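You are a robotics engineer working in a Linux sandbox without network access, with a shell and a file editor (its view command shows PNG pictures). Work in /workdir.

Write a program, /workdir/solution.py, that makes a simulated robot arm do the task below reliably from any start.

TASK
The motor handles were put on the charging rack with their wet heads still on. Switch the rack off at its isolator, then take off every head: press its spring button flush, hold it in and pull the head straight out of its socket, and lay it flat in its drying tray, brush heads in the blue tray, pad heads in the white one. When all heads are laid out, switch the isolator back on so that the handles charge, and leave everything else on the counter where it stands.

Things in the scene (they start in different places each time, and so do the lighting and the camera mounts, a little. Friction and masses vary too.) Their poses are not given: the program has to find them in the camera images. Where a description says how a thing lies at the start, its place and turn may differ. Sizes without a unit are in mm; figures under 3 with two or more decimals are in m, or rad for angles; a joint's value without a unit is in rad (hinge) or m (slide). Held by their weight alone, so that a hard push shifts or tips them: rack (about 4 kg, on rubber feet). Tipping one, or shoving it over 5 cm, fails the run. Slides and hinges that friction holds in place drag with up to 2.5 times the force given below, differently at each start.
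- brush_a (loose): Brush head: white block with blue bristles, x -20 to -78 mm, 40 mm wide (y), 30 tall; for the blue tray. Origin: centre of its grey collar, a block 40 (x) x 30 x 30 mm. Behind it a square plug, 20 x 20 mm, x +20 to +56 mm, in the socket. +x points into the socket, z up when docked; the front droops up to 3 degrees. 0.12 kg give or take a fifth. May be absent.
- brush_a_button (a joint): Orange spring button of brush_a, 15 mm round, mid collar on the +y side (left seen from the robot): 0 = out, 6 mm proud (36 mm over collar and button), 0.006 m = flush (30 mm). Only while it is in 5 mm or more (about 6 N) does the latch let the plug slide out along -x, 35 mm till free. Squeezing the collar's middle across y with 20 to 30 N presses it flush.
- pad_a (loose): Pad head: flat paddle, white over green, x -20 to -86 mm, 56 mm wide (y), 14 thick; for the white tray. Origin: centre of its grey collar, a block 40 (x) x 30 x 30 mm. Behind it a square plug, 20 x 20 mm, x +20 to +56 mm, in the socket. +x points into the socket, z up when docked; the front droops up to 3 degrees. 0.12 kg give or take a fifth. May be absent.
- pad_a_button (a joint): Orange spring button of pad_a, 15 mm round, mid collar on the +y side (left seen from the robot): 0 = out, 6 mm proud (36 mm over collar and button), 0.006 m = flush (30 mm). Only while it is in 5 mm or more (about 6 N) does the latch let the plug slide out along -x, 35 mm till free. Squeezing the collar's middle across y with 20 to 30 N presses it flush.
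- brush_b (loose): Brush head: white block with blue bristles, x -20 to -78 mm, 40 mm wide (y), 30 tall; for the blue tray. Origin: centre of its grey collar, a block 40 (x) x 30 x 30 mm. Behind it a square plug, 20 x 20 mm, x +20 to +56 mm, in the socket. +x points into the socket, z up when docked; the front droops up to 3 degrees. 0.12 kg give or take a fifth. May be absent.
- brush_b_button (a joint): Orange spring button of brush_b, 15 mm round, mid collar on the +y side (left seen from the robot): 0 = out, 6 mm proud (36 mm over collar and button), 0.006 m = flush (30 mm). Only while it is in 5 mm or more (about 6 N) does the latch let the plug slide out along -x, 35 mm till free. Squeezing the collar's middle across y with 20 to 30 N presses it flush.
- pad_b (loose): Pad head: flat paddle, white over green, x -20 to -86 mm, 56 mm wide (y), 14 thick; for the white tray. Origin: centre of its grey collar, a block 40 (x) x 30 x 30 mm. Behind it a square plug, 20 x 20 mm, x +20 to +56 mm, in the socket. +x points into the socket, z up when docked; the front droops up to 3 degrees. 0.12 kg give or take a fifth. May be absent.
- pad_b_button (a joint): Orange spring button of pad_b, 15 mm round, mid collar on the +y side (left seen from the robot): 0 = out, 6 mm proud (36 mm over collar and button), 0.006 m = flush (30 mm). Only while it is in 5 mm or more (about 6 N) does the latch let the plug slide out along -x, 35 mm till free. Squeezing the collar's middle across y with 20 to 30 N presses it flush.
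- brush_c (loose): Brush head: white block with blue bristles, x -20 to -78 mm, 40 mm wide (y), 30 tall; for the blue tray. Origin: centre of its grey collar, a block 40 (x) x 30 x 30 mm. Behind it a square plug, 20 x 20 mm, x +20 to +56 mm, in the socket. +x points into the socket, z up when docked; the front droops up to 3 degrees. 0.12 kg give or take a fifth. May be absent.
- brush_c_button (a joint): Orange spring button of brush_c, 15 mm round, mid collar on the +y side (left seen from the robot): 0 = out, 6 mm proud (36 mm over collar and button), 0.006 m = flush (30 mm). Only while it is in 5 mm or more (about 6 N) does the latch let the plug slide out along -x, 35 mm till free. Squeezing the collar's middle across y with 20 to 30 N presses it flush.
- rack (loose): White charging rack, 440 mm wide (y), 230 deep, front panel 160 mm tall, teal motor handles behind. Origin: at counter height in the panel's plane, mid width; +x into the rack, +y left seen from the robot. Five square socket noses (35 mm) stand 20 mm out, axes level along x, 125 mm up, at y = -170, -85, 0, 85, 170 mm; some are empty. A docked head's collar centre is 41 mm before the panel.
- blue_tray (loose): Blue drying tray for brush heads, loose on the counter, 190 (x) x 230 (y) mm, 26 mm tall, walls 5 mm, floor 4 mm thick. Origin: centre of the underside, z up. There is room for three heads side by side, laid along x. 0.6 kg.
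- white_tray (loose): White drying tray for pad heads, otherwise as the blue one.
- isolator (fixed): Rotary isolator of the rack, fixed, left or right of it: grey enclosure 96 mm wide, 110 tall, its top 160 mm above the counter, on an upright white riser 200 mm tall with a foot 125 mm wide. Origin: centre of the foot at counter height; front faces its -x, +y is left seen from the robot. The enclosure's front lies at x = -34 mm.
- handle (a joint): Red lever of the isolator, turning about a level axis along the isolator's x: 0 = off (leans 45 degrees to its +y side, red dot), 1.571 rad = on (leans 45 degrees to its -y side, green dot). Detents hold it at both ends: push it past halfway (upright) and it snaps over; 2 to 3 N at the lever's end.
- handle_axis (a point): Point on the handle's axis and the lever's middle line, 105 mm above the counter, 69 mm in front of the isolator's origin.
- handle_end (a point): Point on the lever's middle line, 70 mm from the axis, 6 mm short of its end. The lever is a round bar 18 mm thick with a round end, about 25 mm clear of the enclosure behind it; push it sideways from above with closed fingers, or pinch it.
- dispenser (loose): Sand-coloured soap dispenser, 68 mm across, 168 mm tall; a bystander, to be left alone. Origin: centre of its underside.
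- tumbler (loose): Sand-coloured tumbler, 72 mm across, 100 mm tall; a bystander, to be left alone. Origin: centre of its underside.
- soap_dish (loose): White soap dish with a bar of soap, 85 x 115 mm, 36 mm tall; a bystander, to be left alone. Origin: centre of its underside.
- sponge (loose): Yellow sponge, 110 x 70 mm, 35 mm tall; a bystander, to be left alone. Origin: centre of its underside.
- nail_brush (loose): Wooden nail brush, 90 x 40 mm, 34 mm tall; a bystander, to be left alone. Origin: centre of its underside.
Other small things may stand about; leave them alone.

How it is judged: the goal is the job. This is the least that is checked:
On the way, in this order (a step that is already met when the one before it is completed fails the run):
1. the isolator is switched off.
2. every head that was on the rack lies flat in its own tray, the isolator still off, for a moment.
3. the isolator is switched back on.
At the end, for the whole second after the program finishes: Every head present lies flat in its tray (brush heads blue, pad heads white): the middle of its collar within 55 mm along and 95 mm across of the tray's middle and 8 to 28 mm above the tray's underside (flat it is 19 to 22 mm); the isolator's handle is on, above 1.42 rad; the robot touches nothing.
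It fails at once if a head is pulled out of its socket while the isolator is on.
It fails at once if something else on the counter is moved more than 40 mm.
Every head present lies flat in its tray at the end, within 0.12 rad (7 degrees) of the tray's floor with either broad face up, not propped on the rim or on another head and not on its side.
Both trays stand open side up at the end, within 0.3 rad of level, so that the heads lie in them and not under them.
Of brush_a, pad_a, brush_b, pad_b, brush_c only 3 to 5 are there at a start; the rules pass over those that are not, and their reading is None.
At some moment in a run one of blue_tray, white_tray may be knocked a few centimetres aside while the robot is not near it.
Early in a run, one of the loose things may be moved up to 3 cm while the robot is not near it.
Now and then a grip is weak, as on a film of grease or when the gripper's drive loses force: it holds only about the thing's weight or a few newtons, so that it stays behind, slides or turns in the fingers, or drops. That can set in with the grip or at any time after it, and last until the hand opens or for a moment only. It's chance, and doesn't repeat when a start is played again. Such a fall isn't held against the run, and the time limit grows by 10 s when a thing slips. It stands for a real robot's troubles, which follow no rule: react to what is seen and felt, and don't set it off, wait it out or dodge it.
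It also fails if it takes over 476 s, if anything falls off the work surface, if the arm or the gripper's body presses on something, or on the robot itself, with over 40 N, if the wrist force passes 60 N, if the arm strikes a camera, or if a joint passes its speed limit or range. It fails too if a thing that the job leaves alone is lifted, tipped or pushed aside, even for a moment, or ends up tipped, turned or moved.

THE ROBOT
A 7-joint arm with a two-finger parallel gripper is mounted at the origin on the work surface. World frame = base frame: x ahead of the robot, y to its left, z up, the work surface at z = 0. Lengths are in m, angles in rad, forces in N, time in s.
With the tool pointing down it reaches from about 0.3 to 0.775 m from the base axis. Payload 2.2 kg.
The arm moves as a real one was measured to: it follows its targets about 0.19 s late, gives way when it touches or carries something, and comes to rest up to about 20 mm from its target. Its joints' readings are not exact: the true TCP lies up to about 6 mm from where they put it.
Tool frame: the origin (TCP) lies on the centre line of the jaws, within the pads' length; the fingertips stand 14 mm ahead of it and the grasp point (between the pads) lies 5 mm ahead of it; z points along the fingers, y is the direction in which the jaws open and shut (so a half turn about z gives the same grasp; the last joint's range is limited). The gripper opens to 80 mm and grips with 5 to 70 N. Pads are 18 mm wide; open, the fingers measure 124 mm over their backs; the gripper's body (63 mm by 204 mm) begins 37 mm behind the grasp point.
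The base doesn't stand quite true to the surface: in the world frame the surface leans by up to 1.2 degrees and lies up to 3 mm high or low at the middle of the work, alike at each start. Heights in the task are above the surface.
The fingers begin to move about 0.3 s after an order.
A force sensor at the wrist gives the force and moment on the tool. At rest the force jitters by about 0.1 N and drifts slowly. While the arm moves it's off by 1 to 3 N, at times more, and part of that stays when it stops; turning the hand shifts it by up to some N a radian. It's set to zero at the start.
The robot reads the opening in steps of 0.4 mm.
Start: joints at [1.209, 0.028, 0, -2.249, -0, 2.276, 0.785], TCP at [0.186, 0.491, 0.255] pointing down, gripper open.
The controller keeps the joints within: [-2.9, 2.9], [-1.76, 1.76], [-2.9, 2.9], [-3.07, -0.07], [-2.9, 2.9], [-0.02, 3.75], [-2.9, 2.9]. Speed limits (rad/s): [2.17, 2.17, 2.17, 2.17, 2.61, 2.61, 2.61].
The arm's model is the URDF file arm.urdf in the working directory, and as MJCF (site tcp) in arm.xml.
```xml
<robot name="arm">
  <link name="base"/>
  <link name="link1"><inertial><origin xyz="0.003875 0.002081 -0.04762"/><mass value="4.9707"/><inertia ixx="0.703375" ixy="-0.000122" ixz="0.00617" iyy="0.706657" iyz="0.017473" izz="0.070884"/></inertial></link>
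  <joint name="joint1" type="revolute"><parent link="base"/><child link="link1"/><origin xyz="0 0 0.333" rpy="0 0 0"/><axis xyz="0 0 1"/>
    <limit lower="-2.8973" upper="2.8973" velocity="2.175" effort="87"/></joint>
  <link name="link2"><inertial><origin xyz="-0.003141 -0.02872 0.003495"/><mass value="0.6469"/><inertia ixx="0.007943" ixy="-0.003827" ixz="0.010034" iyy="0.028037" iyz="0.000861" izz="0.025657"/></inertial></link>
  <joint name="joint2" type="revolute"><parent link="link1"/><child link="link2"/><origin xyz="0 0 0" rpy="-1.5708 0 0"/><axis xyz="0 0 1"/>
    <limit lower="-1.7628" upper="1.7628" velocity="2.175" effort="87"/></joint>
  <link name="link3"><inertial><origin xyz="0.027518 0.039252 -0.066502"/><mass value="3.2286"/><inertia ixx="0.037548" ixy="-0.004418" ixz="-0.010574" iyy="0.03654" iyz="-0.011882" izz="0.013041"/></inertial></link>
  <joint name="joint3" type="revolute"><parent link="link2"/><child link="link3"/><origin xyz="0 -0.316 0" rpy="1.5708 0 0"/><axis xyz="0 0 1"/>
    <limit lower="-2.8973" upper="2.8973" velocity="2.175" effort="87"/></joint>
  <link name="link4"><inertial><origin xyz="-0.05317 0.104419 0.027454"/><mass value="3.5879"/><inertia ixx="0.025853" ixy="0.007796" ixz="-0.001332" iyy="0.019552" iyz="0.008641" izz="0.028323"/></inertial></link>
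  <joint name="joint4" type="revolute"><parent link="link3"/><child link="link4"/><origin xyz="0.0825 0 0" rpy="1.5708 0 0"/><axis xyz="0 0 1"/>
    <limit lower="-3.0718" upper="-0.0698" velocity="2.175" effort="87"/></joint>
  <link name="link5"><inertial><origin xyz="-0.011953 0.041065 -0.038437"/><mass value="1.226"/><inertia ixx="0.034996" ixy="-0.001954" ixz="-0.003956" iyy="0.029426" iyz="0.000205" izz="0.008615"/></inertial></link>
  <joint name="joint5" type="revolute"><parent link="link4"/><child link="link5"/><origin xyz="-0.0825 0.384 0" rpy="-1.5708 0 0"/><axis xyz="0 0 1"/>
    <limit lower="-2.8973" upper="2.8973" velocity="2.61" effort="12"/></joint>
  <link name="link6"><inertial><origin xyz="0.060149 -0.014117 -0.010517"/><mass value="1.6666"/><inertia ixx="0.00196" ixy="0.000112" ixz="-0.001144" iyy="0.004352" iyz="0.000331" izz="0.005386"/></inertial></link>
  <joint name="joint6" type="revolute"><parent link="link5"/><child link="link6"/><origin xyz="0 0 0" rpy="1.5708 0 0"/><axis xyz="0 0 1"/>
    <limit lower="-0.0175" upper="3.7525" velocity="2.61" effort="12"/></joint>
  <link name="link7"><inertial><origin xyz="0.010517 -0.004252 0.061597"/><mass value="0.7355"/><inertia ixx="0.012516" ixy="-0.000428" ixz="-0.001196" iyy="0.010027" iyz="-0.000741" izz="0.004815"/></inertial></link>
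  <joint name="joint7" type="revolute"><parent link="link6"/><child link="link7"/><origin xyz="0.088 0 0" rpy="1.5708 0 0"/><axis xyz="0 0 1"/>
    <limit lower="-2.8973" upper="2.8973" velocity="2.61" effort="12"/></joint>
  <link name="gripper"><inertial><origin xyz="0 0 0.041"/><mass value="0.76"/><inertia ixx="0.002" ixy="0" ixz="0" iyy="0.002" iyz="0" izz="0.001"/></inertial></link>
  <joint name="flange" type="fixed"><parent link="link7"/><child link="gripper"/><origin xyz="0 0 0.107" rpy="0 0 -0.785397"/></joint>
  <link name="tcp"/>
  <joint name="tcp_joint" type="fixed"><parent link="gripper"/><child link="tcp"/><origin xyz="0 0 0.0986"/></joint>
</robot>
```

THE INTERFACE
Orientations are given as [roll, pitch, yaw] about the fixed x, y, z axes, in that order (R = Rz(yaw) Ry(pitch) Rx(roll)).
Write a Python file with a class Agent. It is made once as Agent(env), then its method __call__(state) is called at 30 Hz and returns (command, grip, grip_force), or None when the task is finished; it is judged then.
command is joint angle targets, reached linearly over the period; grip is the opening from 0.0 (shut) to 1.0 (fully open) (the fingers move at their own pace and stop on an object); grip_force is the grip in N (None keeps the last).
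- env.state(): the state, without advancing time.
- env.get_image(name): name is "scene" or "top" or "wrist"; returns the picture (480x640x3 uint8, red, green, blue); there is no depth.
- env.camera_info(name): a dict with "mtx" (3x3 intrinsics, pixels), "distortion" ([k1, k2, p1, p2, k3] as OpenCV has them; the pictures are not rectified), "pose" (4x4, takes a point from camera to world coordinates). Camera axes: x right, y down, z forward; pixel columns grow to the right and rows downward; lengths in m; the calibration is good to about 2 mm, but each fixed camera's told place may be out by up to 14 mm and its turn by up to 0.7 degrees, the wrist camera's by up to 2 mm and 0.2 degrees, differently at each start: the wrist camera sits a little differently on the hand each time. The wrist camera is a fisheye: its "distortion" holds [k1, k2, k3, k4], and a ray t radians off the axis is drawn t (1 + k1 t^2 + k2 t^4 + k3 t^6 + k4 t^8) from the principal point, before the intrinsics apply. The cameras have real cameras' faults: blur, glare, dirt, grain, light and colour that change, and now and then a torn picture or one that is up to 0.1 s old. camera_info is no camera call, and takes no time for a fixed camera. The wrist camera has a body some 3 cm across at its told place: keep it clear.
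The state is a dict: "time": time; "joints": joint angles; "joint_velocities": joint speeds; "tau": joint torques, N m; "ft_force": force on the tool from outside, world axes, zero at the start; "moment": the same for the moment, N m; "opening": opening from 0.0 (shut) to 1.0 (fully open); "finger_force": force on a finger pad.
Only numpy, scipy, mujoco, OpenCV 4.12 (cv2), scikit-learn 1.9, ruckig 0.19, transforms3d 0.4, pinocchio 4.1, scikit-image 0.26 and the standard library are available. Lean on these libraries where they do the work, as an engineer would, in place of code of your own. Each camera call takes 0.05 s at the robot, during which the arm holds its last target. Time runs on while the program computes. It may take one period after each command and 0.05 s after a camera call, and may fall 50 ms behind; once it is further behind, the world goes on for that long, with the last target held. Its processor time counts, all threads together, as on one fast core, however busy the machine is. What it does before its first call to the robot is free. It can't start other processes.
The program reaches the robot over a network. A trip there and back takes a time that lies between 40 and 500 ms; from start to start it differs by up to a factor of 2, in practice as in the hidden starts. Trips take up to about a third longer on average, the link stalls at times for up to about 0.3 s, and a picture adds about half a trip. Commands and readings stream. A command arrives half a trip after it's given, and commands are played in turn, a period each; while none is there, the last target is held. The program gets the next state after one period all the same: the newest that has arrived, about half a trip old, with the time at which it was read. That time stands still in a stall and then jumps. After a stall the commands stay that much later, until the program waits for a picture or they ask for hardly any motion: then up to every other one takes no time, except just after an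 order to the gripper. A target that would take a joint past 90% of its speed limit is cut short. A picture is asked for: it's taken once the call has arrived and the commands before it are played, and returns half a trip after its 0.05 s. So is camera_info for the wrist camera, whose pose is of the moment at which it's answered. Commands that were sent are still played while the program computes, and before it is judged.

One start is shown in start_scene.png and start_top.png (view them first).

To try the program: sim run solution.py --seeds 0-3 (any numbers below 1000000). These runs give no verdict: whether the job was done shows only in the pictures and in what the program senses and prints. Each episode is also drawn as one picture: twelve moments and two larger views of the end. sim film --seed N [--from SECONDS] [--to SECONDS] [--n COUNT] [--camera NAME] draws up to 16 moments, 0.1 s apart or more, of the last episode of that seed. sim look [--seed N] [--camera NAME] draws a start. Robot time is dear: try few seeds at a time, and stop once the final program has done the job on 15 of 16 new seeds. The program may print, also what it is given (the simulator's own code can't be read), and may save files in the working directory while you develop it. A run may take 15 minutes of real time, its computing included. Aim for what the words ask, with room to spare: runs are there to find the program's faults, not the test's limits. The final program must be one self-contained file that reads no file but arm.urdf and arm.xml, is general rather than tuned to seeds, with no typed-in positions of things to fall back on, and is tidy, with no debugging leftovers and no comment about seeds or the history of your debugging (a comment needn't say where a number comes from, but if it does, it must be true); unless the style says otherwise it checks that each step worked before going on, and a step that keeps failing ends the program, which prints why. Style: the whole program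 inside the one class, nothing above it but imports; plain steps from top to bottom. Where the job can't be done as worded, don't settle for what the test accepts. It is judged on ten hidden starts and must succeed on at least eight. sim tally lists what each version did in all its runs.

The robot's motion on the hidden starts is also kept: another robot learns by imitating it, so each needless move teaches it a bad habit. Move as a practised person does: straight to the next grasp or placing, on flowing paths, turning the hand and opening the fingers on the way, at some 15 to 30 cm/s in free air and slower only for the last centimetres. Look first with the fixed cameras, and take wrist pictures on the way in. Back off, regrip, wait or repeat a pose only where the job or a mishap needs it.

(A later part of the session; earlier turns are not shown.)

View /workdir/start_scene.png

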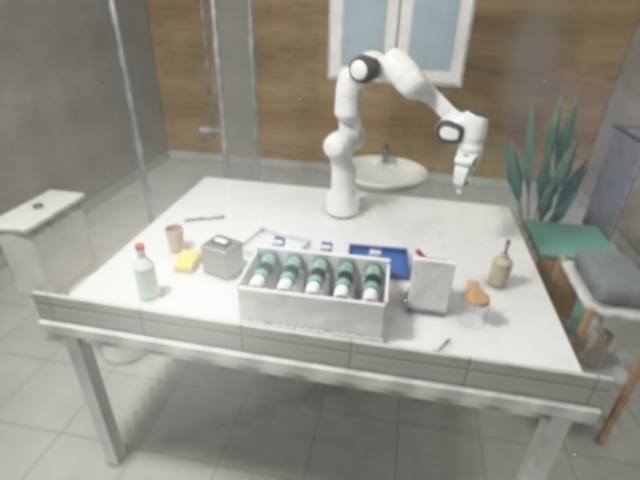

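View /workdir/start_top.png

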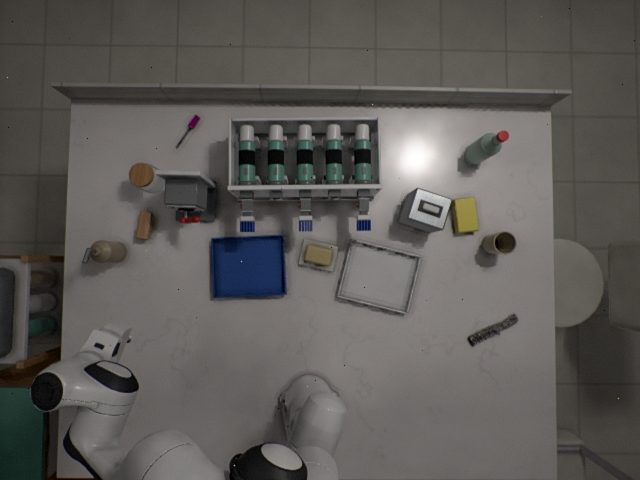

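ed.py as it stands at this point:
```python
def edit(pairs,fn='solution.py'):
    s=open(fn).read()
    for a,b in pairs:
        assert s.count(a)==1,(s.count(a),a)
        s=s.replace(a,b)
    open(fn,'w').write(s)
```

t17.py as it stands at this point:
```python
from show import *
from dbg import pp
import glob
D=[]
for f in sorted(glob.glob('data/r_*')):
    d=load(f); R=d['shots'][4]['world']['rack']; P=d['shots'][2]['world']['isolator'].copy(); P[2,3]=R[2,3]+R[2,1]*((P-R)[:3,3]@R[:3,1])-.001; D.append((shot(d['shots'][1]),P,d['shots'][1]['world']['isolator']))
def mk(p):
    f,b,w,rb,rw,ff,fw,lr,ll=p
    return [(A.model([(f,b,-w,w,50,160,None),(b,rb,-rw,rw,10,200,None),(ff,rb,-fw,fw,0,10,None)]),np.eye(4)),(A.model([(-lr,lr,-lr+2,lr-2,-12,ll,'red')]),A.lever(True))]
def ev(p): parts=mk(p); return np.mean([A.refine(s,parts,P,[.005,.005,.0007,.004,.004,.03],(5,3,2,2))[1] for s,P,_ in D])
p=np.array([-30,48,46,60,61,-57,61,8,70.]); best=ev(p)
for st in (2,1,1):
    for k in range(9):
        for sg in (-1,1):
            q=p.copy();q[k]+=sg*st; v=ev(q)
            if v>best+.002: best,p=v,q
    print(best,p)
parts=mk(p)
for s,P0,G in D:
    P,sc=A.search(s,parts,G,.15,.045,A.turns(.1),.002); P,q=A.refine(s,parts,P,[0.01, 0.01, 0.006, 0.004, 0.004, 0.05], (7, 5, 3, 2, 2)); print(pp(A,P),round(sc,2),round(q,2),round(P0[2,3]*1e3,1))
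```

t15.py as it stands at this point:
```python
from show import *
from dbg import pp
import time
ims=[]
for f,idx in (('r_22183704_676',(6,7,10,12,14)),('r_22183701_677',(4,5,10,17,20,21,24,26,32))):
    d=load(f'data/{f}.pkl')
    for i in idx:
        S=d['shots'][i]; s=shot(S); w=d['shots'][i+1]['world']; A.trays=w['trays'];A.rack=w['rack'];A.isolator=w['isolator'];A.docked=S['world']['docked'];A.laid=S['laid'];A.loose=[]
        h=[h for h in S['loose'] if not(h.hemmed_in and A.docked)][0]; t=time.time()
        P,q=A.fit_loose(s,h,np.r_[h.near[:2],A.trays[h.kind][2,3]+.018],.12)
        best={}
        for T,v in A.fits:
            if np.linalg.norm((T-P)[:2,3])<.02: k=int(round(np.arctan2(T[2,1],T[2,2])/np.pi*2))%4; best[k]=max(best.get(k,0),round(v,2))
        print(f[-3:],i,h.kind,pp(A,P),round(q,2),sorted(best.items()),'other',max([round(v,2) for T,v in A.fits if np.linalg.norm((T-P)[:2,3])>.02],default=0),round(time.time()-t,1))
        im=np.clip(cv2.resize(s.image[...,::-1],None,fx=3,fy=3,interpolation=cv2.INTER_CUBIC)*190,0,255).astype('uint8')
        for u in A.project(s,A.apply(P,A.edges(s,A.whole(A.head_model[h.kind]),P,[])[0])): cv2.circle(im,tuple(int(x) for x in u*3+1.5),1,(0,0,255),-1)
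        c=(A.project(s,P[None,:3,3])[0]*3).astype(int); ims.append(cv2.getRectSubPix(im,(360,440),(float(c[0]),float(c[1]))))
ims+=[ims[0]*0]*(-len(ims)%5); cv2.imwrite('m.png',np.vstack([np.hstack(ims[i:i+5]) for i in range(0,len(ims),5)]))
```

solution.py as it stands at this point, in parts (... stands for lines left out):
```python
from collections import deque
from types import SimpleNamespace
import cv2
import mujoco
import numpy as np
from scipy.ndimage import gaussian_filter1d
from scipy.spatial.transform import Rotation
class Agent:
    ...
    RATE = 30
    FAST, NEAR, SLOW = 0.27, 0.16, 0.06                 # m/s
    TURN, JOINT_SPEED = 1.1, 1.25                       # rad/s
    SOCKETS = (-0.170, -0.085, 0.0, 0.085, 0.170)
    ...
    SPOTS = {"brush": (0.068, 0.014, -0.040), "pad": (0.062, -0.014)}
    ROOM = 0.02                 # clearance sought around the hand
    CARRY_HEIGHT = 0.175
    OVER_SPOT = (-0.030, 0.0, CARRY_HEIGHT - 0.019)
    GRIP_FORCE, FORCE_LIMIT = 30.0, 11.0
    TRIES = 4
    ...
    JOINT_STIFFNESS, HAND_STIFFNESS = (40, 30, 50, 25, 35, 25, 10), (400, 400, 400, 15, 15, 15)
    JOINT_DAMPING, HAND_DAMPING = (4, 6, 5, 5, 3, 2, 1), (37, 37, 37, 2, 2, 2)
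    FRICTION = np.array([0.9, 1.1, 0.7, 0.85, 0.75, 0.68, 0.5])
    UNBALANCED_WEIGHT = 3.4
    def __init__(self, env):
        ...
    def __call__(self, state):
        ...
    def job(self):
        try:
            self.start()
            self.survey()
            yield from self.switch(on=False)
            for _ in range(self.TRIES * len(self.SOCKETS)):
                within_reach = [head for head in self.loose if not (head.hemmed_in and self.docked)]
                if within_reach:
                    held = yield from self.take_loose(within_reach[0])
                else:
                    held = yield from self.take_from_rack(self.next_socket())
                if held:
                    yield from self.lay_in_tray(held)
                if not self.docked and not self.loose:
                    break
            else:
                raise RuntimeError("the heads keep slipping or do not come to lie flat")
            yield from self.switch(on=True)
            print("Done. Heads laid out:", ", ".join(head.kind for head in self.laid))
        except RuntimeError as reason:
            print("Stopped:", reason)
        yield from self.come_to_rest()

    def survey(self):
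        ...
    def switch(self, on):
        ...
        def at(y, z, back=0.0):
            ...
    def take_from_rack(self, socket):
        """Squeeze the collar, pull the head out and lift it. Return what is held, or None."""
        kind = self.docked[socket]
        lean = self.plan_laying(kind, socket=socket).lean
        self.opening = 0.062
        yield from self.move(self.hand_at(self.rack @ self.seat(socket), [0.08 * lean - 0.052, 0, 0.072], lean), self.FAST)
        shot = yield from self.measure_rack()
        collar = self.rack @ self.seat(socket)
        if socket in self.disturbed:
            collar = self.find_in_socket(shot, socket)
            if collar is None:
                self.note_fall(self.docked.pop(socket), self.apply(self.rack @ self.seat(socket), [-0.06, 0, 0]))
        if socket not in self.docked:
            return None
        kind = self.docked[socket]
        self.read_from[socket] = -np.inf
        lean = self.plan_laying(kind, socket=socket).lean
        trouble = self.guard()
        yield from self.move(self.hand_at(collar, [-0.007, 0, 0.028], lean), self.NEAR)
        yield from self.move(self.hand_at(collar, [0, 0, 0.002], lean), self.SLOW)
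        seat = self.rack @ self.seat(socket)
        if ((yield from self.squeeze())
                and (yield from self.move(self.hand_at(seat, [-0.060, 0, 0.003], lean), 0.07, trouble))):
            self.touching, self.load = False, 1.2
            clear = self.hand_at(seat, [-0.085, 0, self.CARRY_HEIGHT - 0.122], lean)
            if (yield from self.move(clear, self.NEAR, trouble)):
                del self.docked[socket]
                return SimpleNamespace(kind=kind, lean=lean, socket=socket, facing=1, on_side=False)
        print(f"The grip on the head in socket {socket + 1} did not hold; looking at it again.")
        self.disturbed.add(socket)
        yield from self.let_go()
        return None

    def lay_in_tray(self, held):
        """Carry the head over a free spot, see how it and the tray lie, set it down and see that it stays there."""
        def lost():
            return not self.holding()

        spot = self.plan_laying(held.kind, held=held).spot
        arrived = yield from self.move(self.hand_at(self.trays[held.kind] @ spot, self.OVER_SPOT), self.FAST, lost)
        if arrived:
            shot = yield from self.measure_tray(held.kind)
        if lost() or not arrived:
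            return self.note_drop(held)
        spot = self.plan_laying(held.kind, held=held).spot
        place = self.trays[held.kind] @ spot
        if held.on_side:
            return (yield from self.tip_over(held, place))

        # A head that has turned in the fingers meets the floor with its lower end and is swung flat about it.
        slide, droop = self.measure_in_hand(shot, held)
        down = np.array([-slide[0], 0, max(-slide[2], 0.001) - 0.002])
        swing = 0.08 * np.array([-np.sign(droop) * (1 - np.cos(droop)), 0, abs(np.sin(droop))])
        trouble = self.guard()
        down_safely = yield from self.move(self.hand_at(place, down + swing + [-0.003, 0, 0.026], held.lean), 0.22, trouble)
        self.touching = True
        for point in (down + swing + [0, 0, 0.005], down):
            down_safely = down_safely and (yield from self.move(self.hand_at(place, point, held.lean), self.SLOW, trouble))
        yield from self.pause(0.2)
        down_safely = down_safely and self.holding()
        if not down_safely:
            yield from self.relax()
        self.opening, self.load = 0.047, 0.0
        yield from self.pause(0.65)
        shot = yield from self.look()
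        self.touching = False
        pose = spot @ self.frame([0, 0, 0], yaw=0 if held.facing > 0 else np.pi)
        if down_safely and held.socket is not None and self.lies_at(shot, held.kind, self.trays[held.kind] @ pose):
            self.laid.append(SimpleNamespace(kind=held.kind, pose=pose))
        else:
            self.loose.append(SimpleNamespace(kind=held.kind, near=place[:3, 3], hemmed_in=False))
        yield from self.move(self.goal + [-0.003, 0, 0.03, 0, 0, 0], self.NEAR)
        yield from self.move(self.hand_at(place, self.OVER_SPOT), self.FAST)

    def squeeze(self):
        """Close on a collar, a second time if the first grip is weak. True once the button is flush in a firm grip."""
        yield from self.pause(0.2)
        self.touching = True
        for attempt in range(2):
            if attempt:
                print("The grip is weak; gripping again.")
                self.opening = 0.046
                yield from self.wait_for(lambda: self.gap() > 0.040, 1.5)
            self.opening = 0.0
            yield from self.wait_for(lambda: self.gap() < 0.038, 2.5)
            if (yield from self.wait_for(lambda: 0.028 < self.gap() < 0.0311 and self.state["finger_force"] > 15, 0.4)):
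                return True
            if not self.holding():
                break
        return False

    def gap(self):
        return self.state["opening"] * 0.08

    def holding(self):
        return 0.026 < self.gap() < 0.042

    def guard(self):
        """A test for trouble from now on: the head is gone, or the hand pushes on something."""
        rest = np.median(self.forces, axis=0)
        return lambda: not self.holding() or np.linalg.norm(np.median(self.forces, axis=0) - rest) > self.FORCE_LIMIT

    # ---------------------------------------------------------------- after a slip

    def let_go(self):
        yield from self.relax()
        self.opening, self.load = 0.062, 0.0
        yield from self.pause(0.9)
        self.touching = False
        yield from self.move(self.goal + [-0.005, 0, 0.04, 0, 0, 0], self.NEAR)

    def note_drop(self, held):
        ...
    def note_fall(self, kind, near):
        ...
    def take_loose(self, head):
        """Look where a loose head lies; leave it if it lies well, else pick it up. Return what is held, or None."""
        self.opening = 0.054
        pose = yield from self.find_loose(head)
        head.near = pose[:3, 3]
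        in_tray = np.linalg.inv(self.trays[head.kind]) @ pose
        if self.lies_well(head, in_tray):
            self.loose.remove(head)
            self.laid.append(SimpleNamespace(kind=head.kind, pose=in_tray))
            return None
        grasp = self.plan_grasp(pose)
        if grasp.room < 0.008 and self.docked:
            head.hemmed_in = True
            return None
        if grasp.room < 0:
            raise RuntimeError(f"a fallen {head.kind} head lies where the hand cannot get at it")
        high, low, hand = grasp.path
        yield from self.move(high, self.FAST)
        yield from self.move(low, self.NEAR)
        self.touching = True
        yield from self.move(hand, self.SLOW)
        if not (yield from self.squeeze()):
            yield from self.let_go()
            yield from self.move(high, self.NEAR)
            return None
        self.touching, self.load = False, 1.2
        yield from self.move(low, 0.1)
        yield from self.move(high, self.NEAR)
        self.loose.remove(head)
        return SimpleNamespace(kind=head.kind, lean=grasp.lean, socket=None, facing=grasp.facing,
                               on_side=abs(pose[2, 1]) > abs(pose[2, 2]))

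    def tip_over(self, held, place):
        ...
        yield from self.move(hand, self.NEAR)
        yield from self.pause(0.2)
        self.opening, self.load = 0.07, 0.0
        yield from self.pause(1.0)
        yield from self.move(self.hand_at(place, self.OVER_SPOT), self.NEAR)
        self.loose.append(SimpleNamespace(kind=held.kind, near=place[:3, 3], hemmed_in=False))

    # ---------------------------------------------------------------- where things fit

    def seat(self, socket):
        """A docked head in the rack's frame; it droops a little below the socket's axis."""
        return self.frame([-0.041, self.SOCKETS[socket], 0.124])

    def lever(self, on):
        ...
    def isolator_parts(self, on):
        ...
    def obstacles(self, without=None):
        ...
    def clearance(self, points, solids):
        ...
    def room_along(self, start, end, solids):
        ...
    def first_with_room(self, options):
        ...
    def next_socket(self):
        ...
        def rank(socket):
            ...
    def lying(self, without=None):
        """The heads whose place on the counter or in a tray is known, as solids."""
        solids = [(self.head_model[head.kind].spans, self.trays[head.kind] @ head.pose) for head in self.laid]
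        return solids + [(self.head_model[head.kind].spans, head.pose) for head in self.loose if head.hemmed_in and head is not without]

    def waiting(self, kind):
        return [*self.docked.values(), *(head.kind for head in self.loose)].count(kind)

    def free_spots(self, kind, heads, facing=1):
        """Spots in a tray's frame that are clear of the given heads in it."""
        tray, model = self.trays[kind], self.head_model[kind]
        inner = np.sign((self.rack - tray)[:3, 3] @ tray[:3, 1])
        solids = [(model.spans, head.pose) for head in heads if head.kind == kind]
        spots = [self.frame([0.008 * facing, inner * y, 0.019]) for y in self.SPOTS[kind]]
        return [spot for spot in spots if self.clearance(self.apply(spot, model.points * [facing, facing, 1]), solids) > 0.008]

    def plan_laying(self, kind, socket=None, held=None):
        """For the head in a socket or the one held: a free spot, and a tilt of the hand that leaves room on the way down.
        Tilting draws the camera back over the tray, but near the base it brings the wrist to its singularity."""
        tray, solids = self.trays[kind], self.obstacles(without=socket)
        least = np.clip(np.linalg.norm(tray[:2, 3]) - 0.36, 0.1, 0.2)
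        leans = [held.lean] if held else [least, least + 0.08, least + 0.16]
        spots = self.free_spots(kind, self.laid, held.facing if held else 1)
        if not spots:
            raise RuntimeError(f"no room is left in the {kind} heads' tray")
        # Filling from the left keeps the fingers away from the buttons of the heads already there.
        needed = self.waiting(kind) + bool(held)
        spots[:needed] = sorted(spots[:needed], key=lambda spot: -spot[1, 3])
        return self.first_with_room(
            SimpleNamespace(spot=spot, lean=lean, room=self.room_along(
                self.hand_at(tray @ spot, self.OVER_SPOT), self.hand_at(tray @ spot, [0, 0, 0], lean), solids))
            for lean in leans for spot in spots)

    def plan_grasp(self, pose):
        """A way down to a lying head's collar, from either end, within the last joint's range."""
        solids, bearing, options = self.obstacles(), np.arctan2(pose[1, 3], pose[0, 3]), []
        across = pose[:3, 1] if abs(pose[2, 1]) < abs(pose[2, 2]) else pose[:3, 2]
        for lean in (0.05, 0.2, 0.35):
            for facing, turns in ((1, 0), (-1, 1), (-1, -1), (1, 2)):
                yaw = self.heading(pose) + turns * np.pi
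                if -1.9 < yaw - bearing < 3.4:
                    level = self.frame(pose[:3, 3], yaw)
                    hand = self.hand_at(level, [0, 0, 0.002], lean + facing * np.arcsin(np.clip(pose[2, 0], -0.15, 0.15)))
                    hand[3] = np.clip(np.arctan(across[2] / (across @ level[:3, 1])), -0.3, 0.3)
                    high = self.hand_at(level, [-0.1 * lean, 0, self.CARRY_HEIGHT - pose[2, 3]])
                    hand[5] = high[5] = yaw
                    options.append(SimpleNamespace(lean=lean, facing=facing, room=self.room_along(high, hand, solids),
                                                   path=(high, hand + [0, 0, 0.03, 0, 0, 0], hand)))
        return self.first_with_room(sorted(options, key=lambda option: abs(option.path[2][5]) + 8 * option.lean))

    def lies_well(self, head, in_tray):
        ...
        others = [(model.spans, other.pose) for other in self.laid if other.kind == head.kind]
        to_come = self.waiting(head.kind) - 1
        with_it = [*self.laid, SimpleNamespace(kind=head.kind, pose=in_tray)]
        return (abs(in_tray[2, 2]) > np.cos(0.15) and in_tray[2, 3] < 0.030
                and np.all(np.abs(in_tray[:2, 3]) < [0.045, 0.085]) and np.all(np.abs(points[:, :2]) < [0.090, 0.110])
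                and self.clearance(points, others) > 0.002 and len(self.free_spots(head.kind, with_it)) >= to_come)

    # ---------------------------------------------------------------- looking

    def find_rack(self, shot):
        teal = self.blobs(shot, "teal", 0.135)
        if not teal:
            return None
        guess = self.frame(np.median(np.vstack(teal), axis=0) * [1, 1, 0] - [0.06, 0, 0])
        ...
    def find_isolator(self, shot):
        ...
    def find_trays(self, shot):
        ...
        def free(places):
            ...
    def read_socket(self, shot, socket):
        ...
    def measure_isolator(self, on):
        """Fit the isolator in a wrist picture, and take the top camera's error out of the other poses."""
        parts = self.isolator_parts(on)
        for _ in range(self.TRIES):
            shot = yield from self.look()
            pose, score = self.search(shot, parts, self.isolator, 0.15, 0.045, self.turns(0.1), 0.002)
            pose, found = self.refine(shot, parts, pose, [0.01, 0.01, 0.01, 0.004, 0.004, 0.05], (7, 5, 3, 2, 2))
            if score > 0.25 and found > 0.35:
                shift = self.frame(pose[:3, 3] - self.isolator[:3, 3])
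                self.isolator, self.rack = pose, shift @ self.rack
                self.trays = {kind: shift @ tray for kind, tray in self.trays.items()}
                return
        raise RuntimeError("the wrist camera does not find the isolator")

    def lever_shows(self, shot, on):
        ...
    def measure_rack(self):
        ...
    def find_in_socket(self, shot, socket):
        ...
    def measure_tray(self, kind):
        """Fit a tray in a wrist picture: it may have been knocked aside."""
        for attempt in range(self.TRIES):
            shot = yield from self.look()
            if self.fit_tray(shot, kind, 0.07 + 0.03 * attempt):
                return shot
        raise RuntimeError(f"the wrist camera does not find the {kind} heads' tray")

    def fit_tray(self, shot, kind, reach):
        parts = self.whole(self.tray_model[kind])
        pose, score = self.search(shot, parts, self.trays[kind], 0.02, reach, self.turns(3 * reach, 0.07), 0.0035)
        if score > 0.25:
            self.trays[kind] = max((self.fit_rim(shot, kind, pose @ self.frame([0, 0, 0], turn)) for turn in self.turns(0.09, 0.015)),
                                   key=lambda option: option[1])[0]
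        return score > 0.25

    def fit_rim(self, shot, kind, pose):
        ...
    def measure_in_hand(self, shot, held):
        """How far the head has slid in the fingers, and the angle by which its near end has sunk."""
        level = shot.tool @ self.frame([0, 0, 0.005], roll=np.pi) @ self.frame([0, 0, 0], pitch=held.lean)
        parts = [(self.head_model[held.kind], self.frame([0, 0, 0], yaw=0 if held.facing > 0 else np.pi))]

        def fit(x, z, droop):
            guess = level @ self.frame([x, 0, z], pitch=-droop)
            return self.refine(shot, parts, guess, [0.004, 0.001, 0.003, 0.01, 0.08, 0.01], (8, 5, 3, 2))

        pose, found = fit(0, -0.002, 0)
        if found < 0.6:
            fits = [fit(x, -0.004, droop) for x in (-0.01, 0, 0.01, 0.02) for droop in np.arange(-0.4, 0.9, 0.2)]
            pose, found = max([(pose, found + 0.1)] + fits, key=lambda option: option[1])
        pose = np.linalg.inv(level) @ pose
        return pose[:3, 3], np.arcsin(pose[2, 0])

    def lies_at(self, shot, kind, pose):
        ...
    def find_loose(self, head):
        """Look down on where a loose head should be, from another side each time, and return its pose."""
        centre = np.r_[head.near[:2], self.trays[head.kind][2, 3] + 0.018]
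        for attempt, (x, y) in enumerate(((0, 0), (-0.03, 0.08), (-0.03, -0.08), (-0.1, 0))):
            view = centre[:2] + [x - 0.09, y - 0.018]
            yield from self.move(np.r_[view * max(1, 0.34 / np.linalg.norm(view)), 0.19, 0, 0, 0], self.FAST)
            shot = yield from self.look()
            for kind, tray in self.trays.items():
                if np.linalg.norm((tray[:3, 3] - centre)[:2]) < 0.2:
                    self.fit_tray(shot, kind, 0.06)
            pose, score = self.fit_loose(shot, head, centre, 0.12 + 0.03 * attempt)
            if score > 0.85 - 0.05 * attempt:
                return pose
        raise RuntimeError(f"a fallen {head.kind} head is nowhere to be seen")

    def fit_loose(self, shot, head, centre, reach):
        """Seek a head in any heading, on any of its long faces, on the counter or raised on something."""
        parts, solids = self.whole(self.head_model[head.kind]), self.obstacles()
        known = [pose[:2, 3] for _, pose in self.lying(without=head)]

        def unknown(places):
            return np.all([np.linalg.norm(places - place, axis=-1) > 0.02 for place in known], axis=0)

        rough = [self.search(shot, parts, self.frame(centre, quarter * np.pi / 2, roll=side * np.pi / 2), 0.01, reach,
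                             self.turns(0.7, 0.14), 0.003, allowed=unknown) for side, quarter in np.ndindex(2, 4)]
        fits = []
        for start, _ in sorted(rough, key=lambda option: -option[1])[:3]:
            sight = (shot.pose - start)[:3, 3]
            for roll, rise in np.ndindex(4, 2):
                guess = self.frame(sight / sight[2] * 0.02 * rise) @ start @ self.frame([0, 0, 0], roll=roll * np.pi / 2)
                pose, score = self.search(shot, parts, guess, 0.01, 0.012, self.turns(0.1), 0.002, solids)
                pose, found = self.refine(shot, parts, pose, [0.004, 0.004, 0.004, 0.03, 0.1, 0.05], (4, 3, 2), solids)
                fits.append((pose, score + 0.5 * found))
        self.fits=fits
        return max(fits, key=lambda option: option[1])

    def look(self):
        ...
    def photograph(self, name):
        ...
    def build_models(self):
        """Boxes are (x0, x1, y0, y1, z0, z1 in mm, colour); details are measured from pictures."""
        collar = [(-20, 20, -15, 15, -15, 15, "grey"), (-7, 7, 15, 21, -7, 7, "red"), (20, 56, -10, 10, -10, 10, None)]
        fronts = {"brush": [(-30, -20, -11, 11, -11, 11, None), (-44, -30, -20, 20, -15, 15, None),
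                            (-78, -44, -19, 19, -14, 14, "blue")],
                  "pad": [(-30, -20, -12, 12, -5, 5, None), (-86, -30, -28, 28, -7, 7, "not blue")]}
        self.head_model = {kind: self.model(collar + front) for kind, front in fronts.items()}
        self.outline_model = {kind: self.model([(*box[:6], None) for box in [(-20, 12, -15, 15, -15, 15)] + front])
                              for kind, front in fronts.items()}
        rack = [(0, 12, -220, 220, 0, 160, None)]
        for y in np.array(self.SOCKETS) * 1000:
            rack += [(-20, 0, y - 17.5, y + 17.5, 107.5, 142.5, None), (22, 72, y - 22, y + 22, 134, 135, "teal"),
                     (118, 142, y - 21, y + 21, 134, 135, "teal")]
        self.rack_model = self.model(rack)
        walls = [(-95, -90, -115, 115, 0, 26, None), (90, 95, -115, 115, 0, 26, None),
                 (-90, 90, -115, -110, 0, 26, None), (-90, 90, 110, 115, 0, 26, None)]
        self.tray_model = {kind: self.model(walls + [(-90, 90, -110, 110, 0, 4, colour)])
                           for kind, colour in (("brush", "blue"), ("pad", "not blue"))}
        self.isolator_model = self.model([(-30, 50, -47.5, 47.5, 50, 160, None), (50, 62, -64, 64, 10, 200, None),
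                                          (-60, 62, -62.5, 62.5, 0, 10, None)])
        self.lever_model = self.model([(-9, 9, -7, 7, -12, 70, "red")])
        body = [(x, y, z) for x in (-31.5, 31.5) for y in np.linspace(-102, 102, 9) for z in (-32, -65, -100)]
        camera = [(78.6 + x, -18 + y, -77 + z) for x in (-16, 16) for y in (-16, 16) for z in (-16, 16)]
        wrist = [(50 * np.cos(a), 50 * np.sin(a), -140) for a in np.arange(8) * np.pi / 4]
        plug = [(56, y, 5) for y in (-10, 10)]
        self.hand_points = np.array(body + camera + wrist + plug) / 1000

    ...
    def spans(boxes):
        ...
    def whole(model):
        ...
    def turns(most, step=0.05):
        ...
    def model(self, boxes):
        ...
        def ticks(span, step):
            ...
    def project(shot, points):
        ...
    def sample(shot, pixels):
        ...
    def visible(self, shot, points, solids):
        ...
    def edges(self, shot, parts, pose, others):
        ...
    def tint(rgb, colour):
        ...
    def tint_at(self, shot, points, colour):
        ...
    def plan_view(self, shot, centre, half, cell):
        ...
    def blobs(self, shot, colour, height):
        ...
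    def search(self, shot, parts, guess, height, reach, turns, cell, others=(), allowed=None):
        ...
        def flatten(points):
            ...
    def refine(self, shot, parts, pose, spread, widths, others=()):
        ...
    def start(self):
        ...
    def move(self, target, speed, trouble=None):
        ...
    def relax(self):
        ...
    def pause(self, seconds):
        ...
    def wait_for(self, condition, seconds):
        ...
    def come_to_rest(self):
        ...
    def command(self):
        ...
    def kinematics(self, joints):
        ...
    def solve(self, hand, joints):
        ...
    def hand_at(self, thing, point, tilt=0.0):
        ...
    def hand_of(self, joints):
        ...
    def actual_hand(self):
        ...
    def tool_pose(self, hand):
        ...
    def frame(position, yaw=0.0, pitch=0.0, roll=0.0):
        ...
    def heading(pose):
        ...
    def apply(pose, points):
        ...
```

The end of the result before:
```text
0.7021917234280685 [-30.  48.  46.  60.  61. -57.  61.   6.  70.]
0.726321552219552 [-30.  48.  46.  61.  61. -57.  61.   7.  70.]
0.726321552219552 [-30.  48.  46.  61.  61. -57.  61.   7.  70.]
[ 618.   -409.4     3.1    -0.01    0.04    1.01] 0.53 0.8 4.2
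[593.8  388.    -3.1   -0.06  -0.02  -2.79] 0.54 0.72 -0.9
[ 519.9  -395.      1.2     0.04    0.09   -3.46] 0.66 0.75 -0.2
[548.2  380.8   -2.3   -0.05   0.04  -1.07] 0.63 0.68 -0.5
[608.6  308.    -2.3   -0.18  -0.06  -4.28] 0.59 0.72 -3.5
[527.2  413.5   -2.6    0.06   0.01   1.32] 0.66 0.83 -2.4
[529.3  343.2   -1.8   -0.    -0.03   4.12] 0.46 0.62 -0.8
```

```bash
cd /workdir; python - <<'E'
from ed import edit
s=open('solution.py').read()
def part(a,b): return s[s.index(a):s.index(b)]
edit([
('''[(-30, 50, -47.5, 47.5, 50, 160, None), (50, 62, -64, 64, 10, 200, None),
                                          (-60, 62, -62.5, 62.5, 0, 10, None)]''','''[(-30, 48, -46, 46, 50, 160, None), (48, 61, -61, 61, 10, 200, None),
                                          (-57, 61, -61, 61, 0, 10, None)]'''),
('(-9, 9, -7, 7, -12, 70, "red")','(-7, 7, -5, 5, -12, 70, "red")'),
('[0.01, 0.01, 0.01, 0.004, 0.004, 0.05]','[0.01, 0.01, 0.006, 0.004, 0.004, 0.05]'),
(part('            for _ in range(self.TRIES * len','            yield from self.switch(on=True)'),'''            setbacks = 0
            while self.docked or self.loose:
                done = len(self.laid)
                within_reach = [head for head in self.loose if not (head.hemmed_in and self.docked)]
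                if within_reach:
                    held = yield from self.take_loose(within_reach[-1])
                else:
                    held = yield from self.take_from_rack(self.next_socket())
                if held:
                    yield from self.lay_in_tray(held)
                setbacks = 0 if len(self.laid) > done else setbacks + 1
                if setbacks > 2 * self.TRIES:
                    raise RuntimeError("a head keeps slipping, or does not come to lie flat in its tray")
'''),
('return SimpleNamespace(kind=kind, lean=lean, socket=socket, facing=1, on_side=False)','return SimpleNamespace(kind=kind, socket=socket, lean=lean, facing=1, above=0.002)'),
(part('    def lay_in_tray(','    def squeeze('),'''    def lay_in_tray(self, held):
        """Carry the head over a free spot, see how it and the tray lie, set it down and see that it stays there."""
        spot = self.plan_laying(held.kind, held=held).spot
        yield from self.move(self.hand_at(self.trays[held.kind] @ spot, self.OVER_SPOT), self.FAST, self.lost)
        if not self.lost():
            shot = yield from self.measure_tray(held.kind)
        if self.lost():
            return self.note_drop(held)
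        spot = self.plan_laying(held.kind, held=held).spot
        place = self.trays[held.kind] @ spot

        # A head that has turned in the fingers meets the floor with its lower end and is swung flat about it.
        slide, droop = self.measure_in_hand(shot, held)
        down = np.array([-slide[0], 0, max(-slide[2], 0.001) - 0.002])
        swing = 0.08 * np.array([-np.sign(droop) * (1 - np.cos(droop)), 0, abs(np.sin(droop))])
        trouble = self.guard()
        set_down = yield from self.move(self.hand_at(place, down + swing + [-0.003, 0, 0.026], held.lean), 0.22, trouble)
        self.touching = True
        for point in (down + swing + [0, 0, 0.005], down):
            set_down = set_down and (yield from self.move(self.hand_at(place, point, held.lean), self.SLOW, trouble))
        if not set_down:
            print("The head slipped or met something on the way down.")
            yield from self.let_go(0.047)
            return self.note_loose(held.kind, place[:3, 3])

        yield from self.pause(0.2)
        self.opening, self.load = 0.047, 0.0
        yield from self.pause(0.65)
        shot = yield from self.look()
        self.touching = False
        pose = spot @ self.frame([0, 0, 0], yaw=0 if held.facing > 0 else np.pi)
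        if held.socket is not None and self.lies_at(shot, held.kind, self.trays[held.kind] @ pose):
            self.laid.append(SimpleNamespace(kind=held.kind, pose=pose))
        else:
            self.note_loose(held.kind, place[:3, 3])
        yield from self.move(self.goal + [-0.003, 0, 0.03, 0, 0, 0], self.NEAR)
        yield from self.move(self.hand_at(place, self.OVER_SPOT), self.FAST)

'''),
('''    def holding(self):
        return 0.026 < self.gap() < 0.042
''','''    def lost(self):
        return not 0.026 < self.gap() < 0.042
'''),
('''            if not self.holding():
                break''','''            if self.lost() or self.state["finger_force"] > 15:
                break'''),
('lambda: not self.holding() or','lambda: self.lost() or'),
('''        yield from self.let_go()
        return None

    def lay''','''        yield from self.let_go(0.062)
        return None

    def lay'''),
('''                self.note_fall(self.docked.pop(socket), ''','''                print(f"The head from socket {socket + 1} fell.")
                self.note_loose(self.docked.pop(socket), '''),
(part('    def let_go(','    # ---------------------------------------------------------------- where'),'''    def let_go(self, opening):
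        """Stop, open the fingers and draw them up clear of the head."""
        yield from self.relax()
        self.opening, self.load = opening, 0.0
        yield from self.wait_for(lambda: self.gap() > opening - 0.008, 2.0)
        self.touching = False
        yield from self.move(self.goal + [-0.005, 0, 0.04, 0, 0, 0], self.NEAR)

    def note_drop(self, held):
        """The fingers are empty. Close to the rack, the head may have stayed in its socket."""
        print(f"A {held.kind} head slipped from the fingers.")
        here = self.actual_hand()[:3]
        self.load = 0.0
        if held.socket is not None and np.linalg.norm(here - (self.rack @ self.seat(held.socket))[:3, 3]) < 0.075:
            self.docked[held.socket] = held.kind
            self.disturbed.add(held.socket)
        else:
            self.note_loose(held.kind, here)

    def note_loose(self, kind, near):
        self.loose.append(SimpleNamespace(kind=kind, pose=self.frame(near), hemmed_in=False, misses=0))

    def take_loose(self, head):
        """Look where a loose head lies; leave it if it lies well, else pick it up. Return what is held, or None."""
        self.opening = 0.050
        head.pose = yield from self.find_loose(head)
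        in_tray = np.linalg.inv(self.trays[head.kind]) @ head.pose
        if self.lies_well(head, in_tray):
            self.loose.remove(head)
            self.laid.append(SimpleNamespace(kind=head.kind, pose=in_tray))
            return None
        grasp = self.plan_grasp(head)
        if grasp.room < 0.008 and self.docked:
            head.hemmed_in = True
            return None
        if grasp.room < 0:
            raise RuntimeError(f"a fallen {head.kind} head lies where the hand cannot get at it")
        low = grasp.hand + [0, 0, 0.03, 0, 0, 0]
        yield from self.move(grasp.high, self.FAST)
        yield from self.move(low, self.NEAR)
        self.touching = True
        yield from self.move(grasp.hand, self.SLOW)
        if not (yield from self.squeeze()):
            head.misses += 1
            yield from self.let_go(0.050)
            yield from self.move(grasp.high, self.NEAR)
            return None
        self.touching, self.load = False, 1.2
        yield from self.move(low, 0.1)
        yield from self.move(grasp.high, self.NEAR)
        self.loose.remove(head)
        held = SimpleNamespace(kind=head.kind, socket=None, lean=grasp.lean, facing=grasp.facing, above=grasp.above)
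        if abs(head.pose[2, 2]) > abs(head.pose[2, 1]):
            return held
        yield from self.tip_over(held)
        return None

    def tip_over(self, held):
        """A head on its side is set on a tray's rim, overhanging inward, and tips from there onto a broad face."""
        place = self.plan_tipping(held)
        if not (yield from self.move(self.hand_at(place, [0, 0, self.CARRY_HEIGHT]), self.FAST, self.lost)):
            return self.note_drop(held)
        self.fit_trays_near((yield from self.look()), place[:3, 3])
        place = self.plan_tipping(held)
        height = 0.026 + {"brush": 0.022, "pad": 0.028}[held.kind] + held.above
        yield from self.move(self.hand_at(place, [0, 0, height + 0.02], held.lean), self.NEAR)
        yield from self.move(self.hand_at(place, [0, 0, height], held.lean), self.SLOW)
        yield from self.pause(0.2)
        self.opening, self.load = 0.08, 0.0
        yield from self.wait_for(lambda: self.gap() > 0.075, 2.0)
        yield from self.move(self.goal + [0, 0, 0.08, 0, 0, 0], self.NEAR)
        self.note_loose(held.kind, place[:3, 3])

'''),
(part('    def free_spots(','    def plan_laying('),'''    def inner_side(self, tray):
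        return np.sign((self.rack - tray)[:3, 3] @ tray[:3, 1])

    def free_spots(self, kind, heads, facing=1):
        """Spots in a tray's frame, inner side first, that are clear of the given heads."""
        tray, outline = self.trays[kind], self.head_model[kind].points * [facing, facing, 1]
        spots = [self.frame([0.008 * facing, self.inner_side(tray) * y, 0.019]) for y in self.SPOTS[kind]]
        return [spot for spot in spots if self.clearance(self.apply(tray @ spot, outline), heads) > 0.006]

'''),
('''        spots = self.free_spots(kind, self.laid, held.facing if held else 1)
''','''        facing = held.facing if held else 1
        spots = self.free_spots(kind, self.lying(), facing)
'''),
('''        if not spots:
            raise RuntimeError(f"no room is left in the {kind} heads' tray")
''','''        if not spots and not held:
            return SimpleNamespace(lean=least, room=-np.inf)
        if not spots:
            raise RuntimeError(f"no room is left in the {kind} heads' tray")
'''),
(part('    def plan_grasp(','    # ---------------------------------------------------------------- looking'),'''    def plan_grasp(self, head):
        """A way down to a lying head's collar, from either end, within the last joint's range.
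        Beside a tray's wall the fingers stay above the rim and take the collar by its top."""
        pose, solids, options = head.pose, self.obstacles(), []
        bearing, above = np.arctan2(pose[1, 3], pose[0, 3]), 0.002
        level = self.frame(pose[:3, 3], self.heading(pose))
        fingers = self.apply(level, [(x, side * y, 0) for x in (-0.009, 0.009) for side in (-1, 1) for y in (0.018, 0.026, 0.034)])
        for kind, tray in self.trays.items():
            if self.clearance(fingers, [(self.tray_model[kind].spans[:4], tray)]) < 0.002:
                above = max(above, tray[2, 3] + 0.036 + 0.002 * (head.misses % 3) - pose[2, 3])
        for lean in (0.05, 0.2, 0.35):
            for facing, turns in ((1, 0), (-1, 1), (-1, -1), (1, 2)):
                yaw = self.heading(pose) + turns * np.pi
                if -1.9 < yaw - bearing < 3.4:
                    hand = np.r_[pose[:3, 3] + [0, 0, above], 0, lean, yaw]
                    high = np.r_[self.apply(level, [-0.1 * lean * facing, 0, 0])[:2], self.CARRY_HEIGHT, 0, 0, yaw]
                    options.append(SimpleNamespace(lean=lean, facing=facing, above=above, high=high, hand=hand,
                                                   room=self.room_along(high, hand, solids)))
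        return self.first_with_room(sorted(options, key=lambda option: abs(option.hand[5]) + 8 * option.lean))

    def plan_tipping(self, held):
        """A place just inside a tray's side rim, with free floor beside it and room for the hand."""
        outline, options = self.head_model[held.kind].points * [held.facing, held.facing, 1], []
        for side in (1, -1):
            for kind in sorted(self.trays, key=lambda kind: kind != held.kind):
                tray, y = self.trays[kind], side * self.inner_side(self.trays[kind])
                place = tray @ self.frame([0.010 * held.facing, 0.1025 * y, 0])
                floor = self.clearance(self.apply(place, outline + [0, -0.022 * y, 0.019]), self.lying())
                room = self.room_along(self.hand_at(place, [0, 0, self.CARRY_HEIGHT]),
                                       self.hand_at(place, [0, 0, 0.05], held.lean), self.obstacles())
                options.append(SimpleNamespace(place=place, room=min(room, floor)))
        return self.first_with_room(options).place

    def lies_well(self, head, in_tray):
        """Flat on its own tray's floor, clear of walls and other heads, and leaving room for those to come."""
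        model, others = self.head_model[head.kind], self.lying(without=head)
        flat = abs(in_tray[2, 2]) > np.cos(0.15) and in_tray[2, 3] < 0.028
        inside = (np.all(np.abs(in_tray[:2, 3]) < [0.045, 0.088])
                  and np.all(np.abs(self.apply(in_tray, model.points)[:, :2]) < [0.090, 0.110]))
        return (flat and inside and self.clearance(self.apply(head.pose, model.points), others) > 0
                and len(self.free_spots(head.kind, others + [(model.spans, head.pose)])) >= self.waiting(head.kind) - 1)

'''),
('pose, found = fit(0, -0.002, 0)','pose, found = fit(0, -held.above, 0)'),
('fit(x, -0.004, droop)','fit(x, -held.above - 0.002, droop)'),
('head.near[:2]','head.pose[:2, 3]'),
('''            for kind, tray in self.trays.items():
                if np.linalg.norm((tray[:3, 3] - centre)[:2]) < 0.2:
                    self.fit_tray(shot, kind, 0.06)
''','''            self.fit_trays_near(shot, centre)
'''),
('''    def fit_tray(self''','''    def fit_trays_near(self, shot, point):
        for kind, tray in self.trays.items():
            if np.linalg.norm((tray[:3, 3] - point)[:2]) < 0.2:
                self.fit_tray(shot, kind, 0.06)

    def fit_tray(self'''),
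('score > 0.85 - 0.05 * attempt','score > 0.82 - 0.04 * attempt'),
(part('        rough = [self.search(shot, parts, self.frame(centre, quarter','    def look('),'''        def fit(guess):
            pose, score = self.search(shot, parts, guess, 0.01, 0.012, self.turns(0.1), 0.002, solids)
            pose, found = self.refine(shot, parts, pose, [0.004, 0.004, 0.004, 0.03, 0.1, 0.05], (4, 3, 2), solids)
            button = self.apply(pose, [(x, 0.0205, z) for x in (-0.003, 0.003) for z in (-0.004, 0, 0.004)])
            button = button[self.visible(shot, button, [(parts[0][0].spans[:1], pose)])]
            return pose, score + 0.5 * found + (0.2 * self.tint_at(shot, button, "red") if len(button) else 0)

        rough = [self.search(shot, parts, self.frame(centre, quarter * np.pi / 2, roll=side * np.pi / 2), 0.01, reach,
                             self.turns(0.7, 0.14), 0.003, allowed=unknown) for side, quarter in np.ndindex(2, 4)]
        fits = [fit(start @ self.frame([0, 0, 0], roll=roll * np.pi / 2))
                for start, _ in sorted(rough, key=lambda option: -option[1])[:3] for roll in range(4)]
        best = max(fits, key=lambda option: option[1])[0]
        sight = (shot.pose - best)[:3, 3]
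        fits += [fit(self.frame(sight / sight[2] * rise) @ best) for rise in (0.012, 0.024, 0.036)]
        self.fits=fits
        return max(fits, key=lambda option: option[1])

'''),
])
edit([("np.r_[h.near[:2]","np.r_[h.near[:2]")],'t15.py')
E
python t15.py; sed -i '/self.fits=fits/d' solution.py; OMP_NUM_THREADS=1 python t12.py | sed 's/\[.*\]//' | awk '{print $1,$2,"room",$5,"q3",$9,"q5",$11,$13,$15}' | paste - - -
```

```text
676 6 brush [324.3  301.3   16.3    0.34   2.55  19.86] 1.28 [(0, np.float32(1.28)), (1, np.float32(1.07)), (2, np.float32(1.1)), (3, 1.17)] other 0.63 2.8
676 7 brush [327.5  293.9   16.7   -0.55   2.26  19.75] 1.32 [(0, np.float32(1.32)), (1, np.float32(1.06)), (2, np.float32(1.25)), (3, 1.16)] other 0.7 2.0
676 10 brush [373.9  208.2   17.9   -0.89   1.87  12.79] 1.3 [(0, np.float32(1.3)), (1, np.float32(1.15)), (2, np.float32(1.25)), (3, 1.29)] other 0.72 2.1
676 12 brush [372.7  247.5   17.4  -89.48  -0.81 -15.46] 1.38 [(0, np.float32(1.16)), (1, np.float32(1.27)), (2, np.float32(1.09)), (3, 1.38)] other 0.48 2.3
676 14 brush [383.4  201.    18.9  -91.01  -0.51  17.34] 1.27 [(0, np.float32(1.07)), (1, np.float32(1.14)), (2, np.float32(1.04)), (3, 1.27)] other 0.44 2.9
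677 4 pad [ 345.7  -132.     16.9    -0.35   -4.2    22.01] 0.91 [(0, np.float32(0.91)), (1, np.float32(0.46)), (2, np.float32(0.88)), (3, 0.5)] other 0.49 2.8
677 5 pad [ 357.2  -172.3    17.3    88.77    0.33   17.46] 1.05 [(0, np.float32(0.56)), (1, np.float32(1.05)), (2, np.float32(0.54)), (3, 0.89)] other 0.67 3.0
677 10 pad [425.5   79.3   18.9   -0.08  -1.52 -23.86] 1.0 [(0, np.float32(1.0)), (1, np.float32(0.52)), (2, np.float32(0.75)), (3, 0.56)] other 0.33 2.5
677 17 pad [ 340.8  -116.2    19.1     0.47   -2.78   -7.13] 1.09 [(0, np.float32(1.09)), (1, np.float32(0.56)), (2, np.float32(0.89)), (3, 0.62)] other 0.76 2.3
677 20 pad [424.7   78.8   18.7    0.48  -2.65 -24.2 ] 0.98 [(0, np.float32(0.98)), (1, np.float32(0.59)), (2, np.float32(0.77)), (3, 0.62)] other 0.59 2.3
677 21 pad [425.3   80.1   18.7   -0.54   2.19 -24.13] 0.99 [(0, np.float32(0.99)), (1, np.float32(0.54)), (2, np.float32(0.82)), (3, 0.59)] other 0.66 2.0
677 24 brush [359.3  199.9   19.1  -90.32  -0.18   2.44] 1.46 [(0, np.float32(1.21)), (1, np.float32(1.31)), (2, np.float32(1.22)), (3, 1.46)] other 0.73 1.8
677 26 pad [ 352.1  -217.5    35.4     0.08    4.66 -171.29] 1.02 [(0, np.float32(1.02)), (1, np.float32(0.54)), (2, np.float32(0.83)), (3, 0.61)] other 0.66 1.9
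677 32 brush [360.7  189.4   17.1  -90.76  -0.32  12.18] 1.37 [(0, np.float32(1.17)), (1, np.float32(1.24)), (2, np.float32(1.21)), (3, 1.37)] other 0.65 2.5
2 Done. room 14 q3 0.3 q5 0.36 -2.83 3.13	3 Done. room 14 q3 0.39 q5 0.49 -2.81 3.16	4 Done. room 14 q3 0.37 q5 0.42 -2.82 3.1
5 Done. room 14 q3 0.37 q5 0.28 -2.89 3.09	6 Done. room 14 q3 0.37 q5 0.3 -2.83 3.09	7 Done. room 15 q3 0.35 q5 0.4 -2.76 3.09
8 Done. room 14 q3 0.34 q5 0.3 -2.73 3.13	9 Done. room 14 q3 0.37 q5 0.45 -2.86 3.17	10 Done. room 14 q3 0.41 q5 0.85 -2.93 3.23
11 Done. room 16 q3 0.28 q5 0.34 -2.68 3.08	12 Done. room 14 q3 0.29 q5 0.24 -2.82 3.2	13 Done. room 16 q3 0.28 q5 0.25 -2.58 3.08
14 Done. room 15 q3 0.28 q5 0.37 -2.64 3.08	15 Done. room 8 q3 0.29 q5 0.38 -2.74 3.08	16 Done. room 14 q3 0.33 q5 0.36 -2.82 3.14
17 Done. room 14 q3 0.31 q5 0.39 -2.76 3.13	18 Done. room 9 q3 0.36 q5 0.33 -2.82 3.12	19 Done. room 14 q3 0.35 q5 0.49 -2.87 3.17
20 Done. room 14 q3 0.31 q5 0.36 -2.76 3.12	21 Done. room 16 q3 0.31 q5 0.25 -2.64 3.07	22 Done. room 14 q3 0.36 q5 0.4 -2.79 3.12
23 Done. room 14 q3 0.39 q5 0.48 -2.94 3.21	24 Done. room 14 q3 0.34 q5 0.38 -2.76 3.13	25 Done. room 14 q3 0.36 q5 0.31 -2.85 3.19
26 Done. room 14 q3 0.37 q5 0.27 -2.89 3.1	27 Done. room 16 q3 0.38 q5 0.38 -2.87 3.07	28 Done. room 6 q3 0.34 q5 0.44 -2.82 3.16
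29 Done. room 14 q3 0.37 q5 0.43 -2.84 3.15	30 Done. room 14 q3 0.38 q5 0.44 -2.86 3.1	31 Done. room 14 q3 0.32 q5 0.49 -2.84 3.19
32 Done. room 15 q3 0.31 q5 0.31 -2.74 3.09	33 Done. room 14 q3 0.35 q5 0.3 -2.78 3.1	34 Done. room 14 q3 0.34 q5 0.4 -2.76 3.13
35 Done. room 17 q3 0.25 q5 0.31 -2.61 2.99	36 Done. room 15 q3 0.34 q5 0.42 -2.79 3.08	37 Done. room 14 q3 0.34 q5 0.33 -2.83 3.15
39 Done. room 14 q3 0.33 q5 0.44 -2.77 3.14	40 Done. room 14 q3 0.37 q5 0.42 -2.87 3.11	41 Done. room 14 q3 0.22 q5 0.24 -2.64 3.1
42 Done. room 14 q3 0.36 q5 0.48 -2.83 3.2	43 Done. room 17 q3 0.33 q5 0.37 -2.69 3.06	44 Done. room 14 q3 0.36 q5 0.53 -2.81 3.15
45 Done. room 14 q3 0.37 q5 0.48 -2.82 3.1	46 Done. room 17 q3 0.32 q5 0.43 -2.62 3.06	47 Done. room 14 q3 0.3 q5 0.31 -2.77 3.15
```

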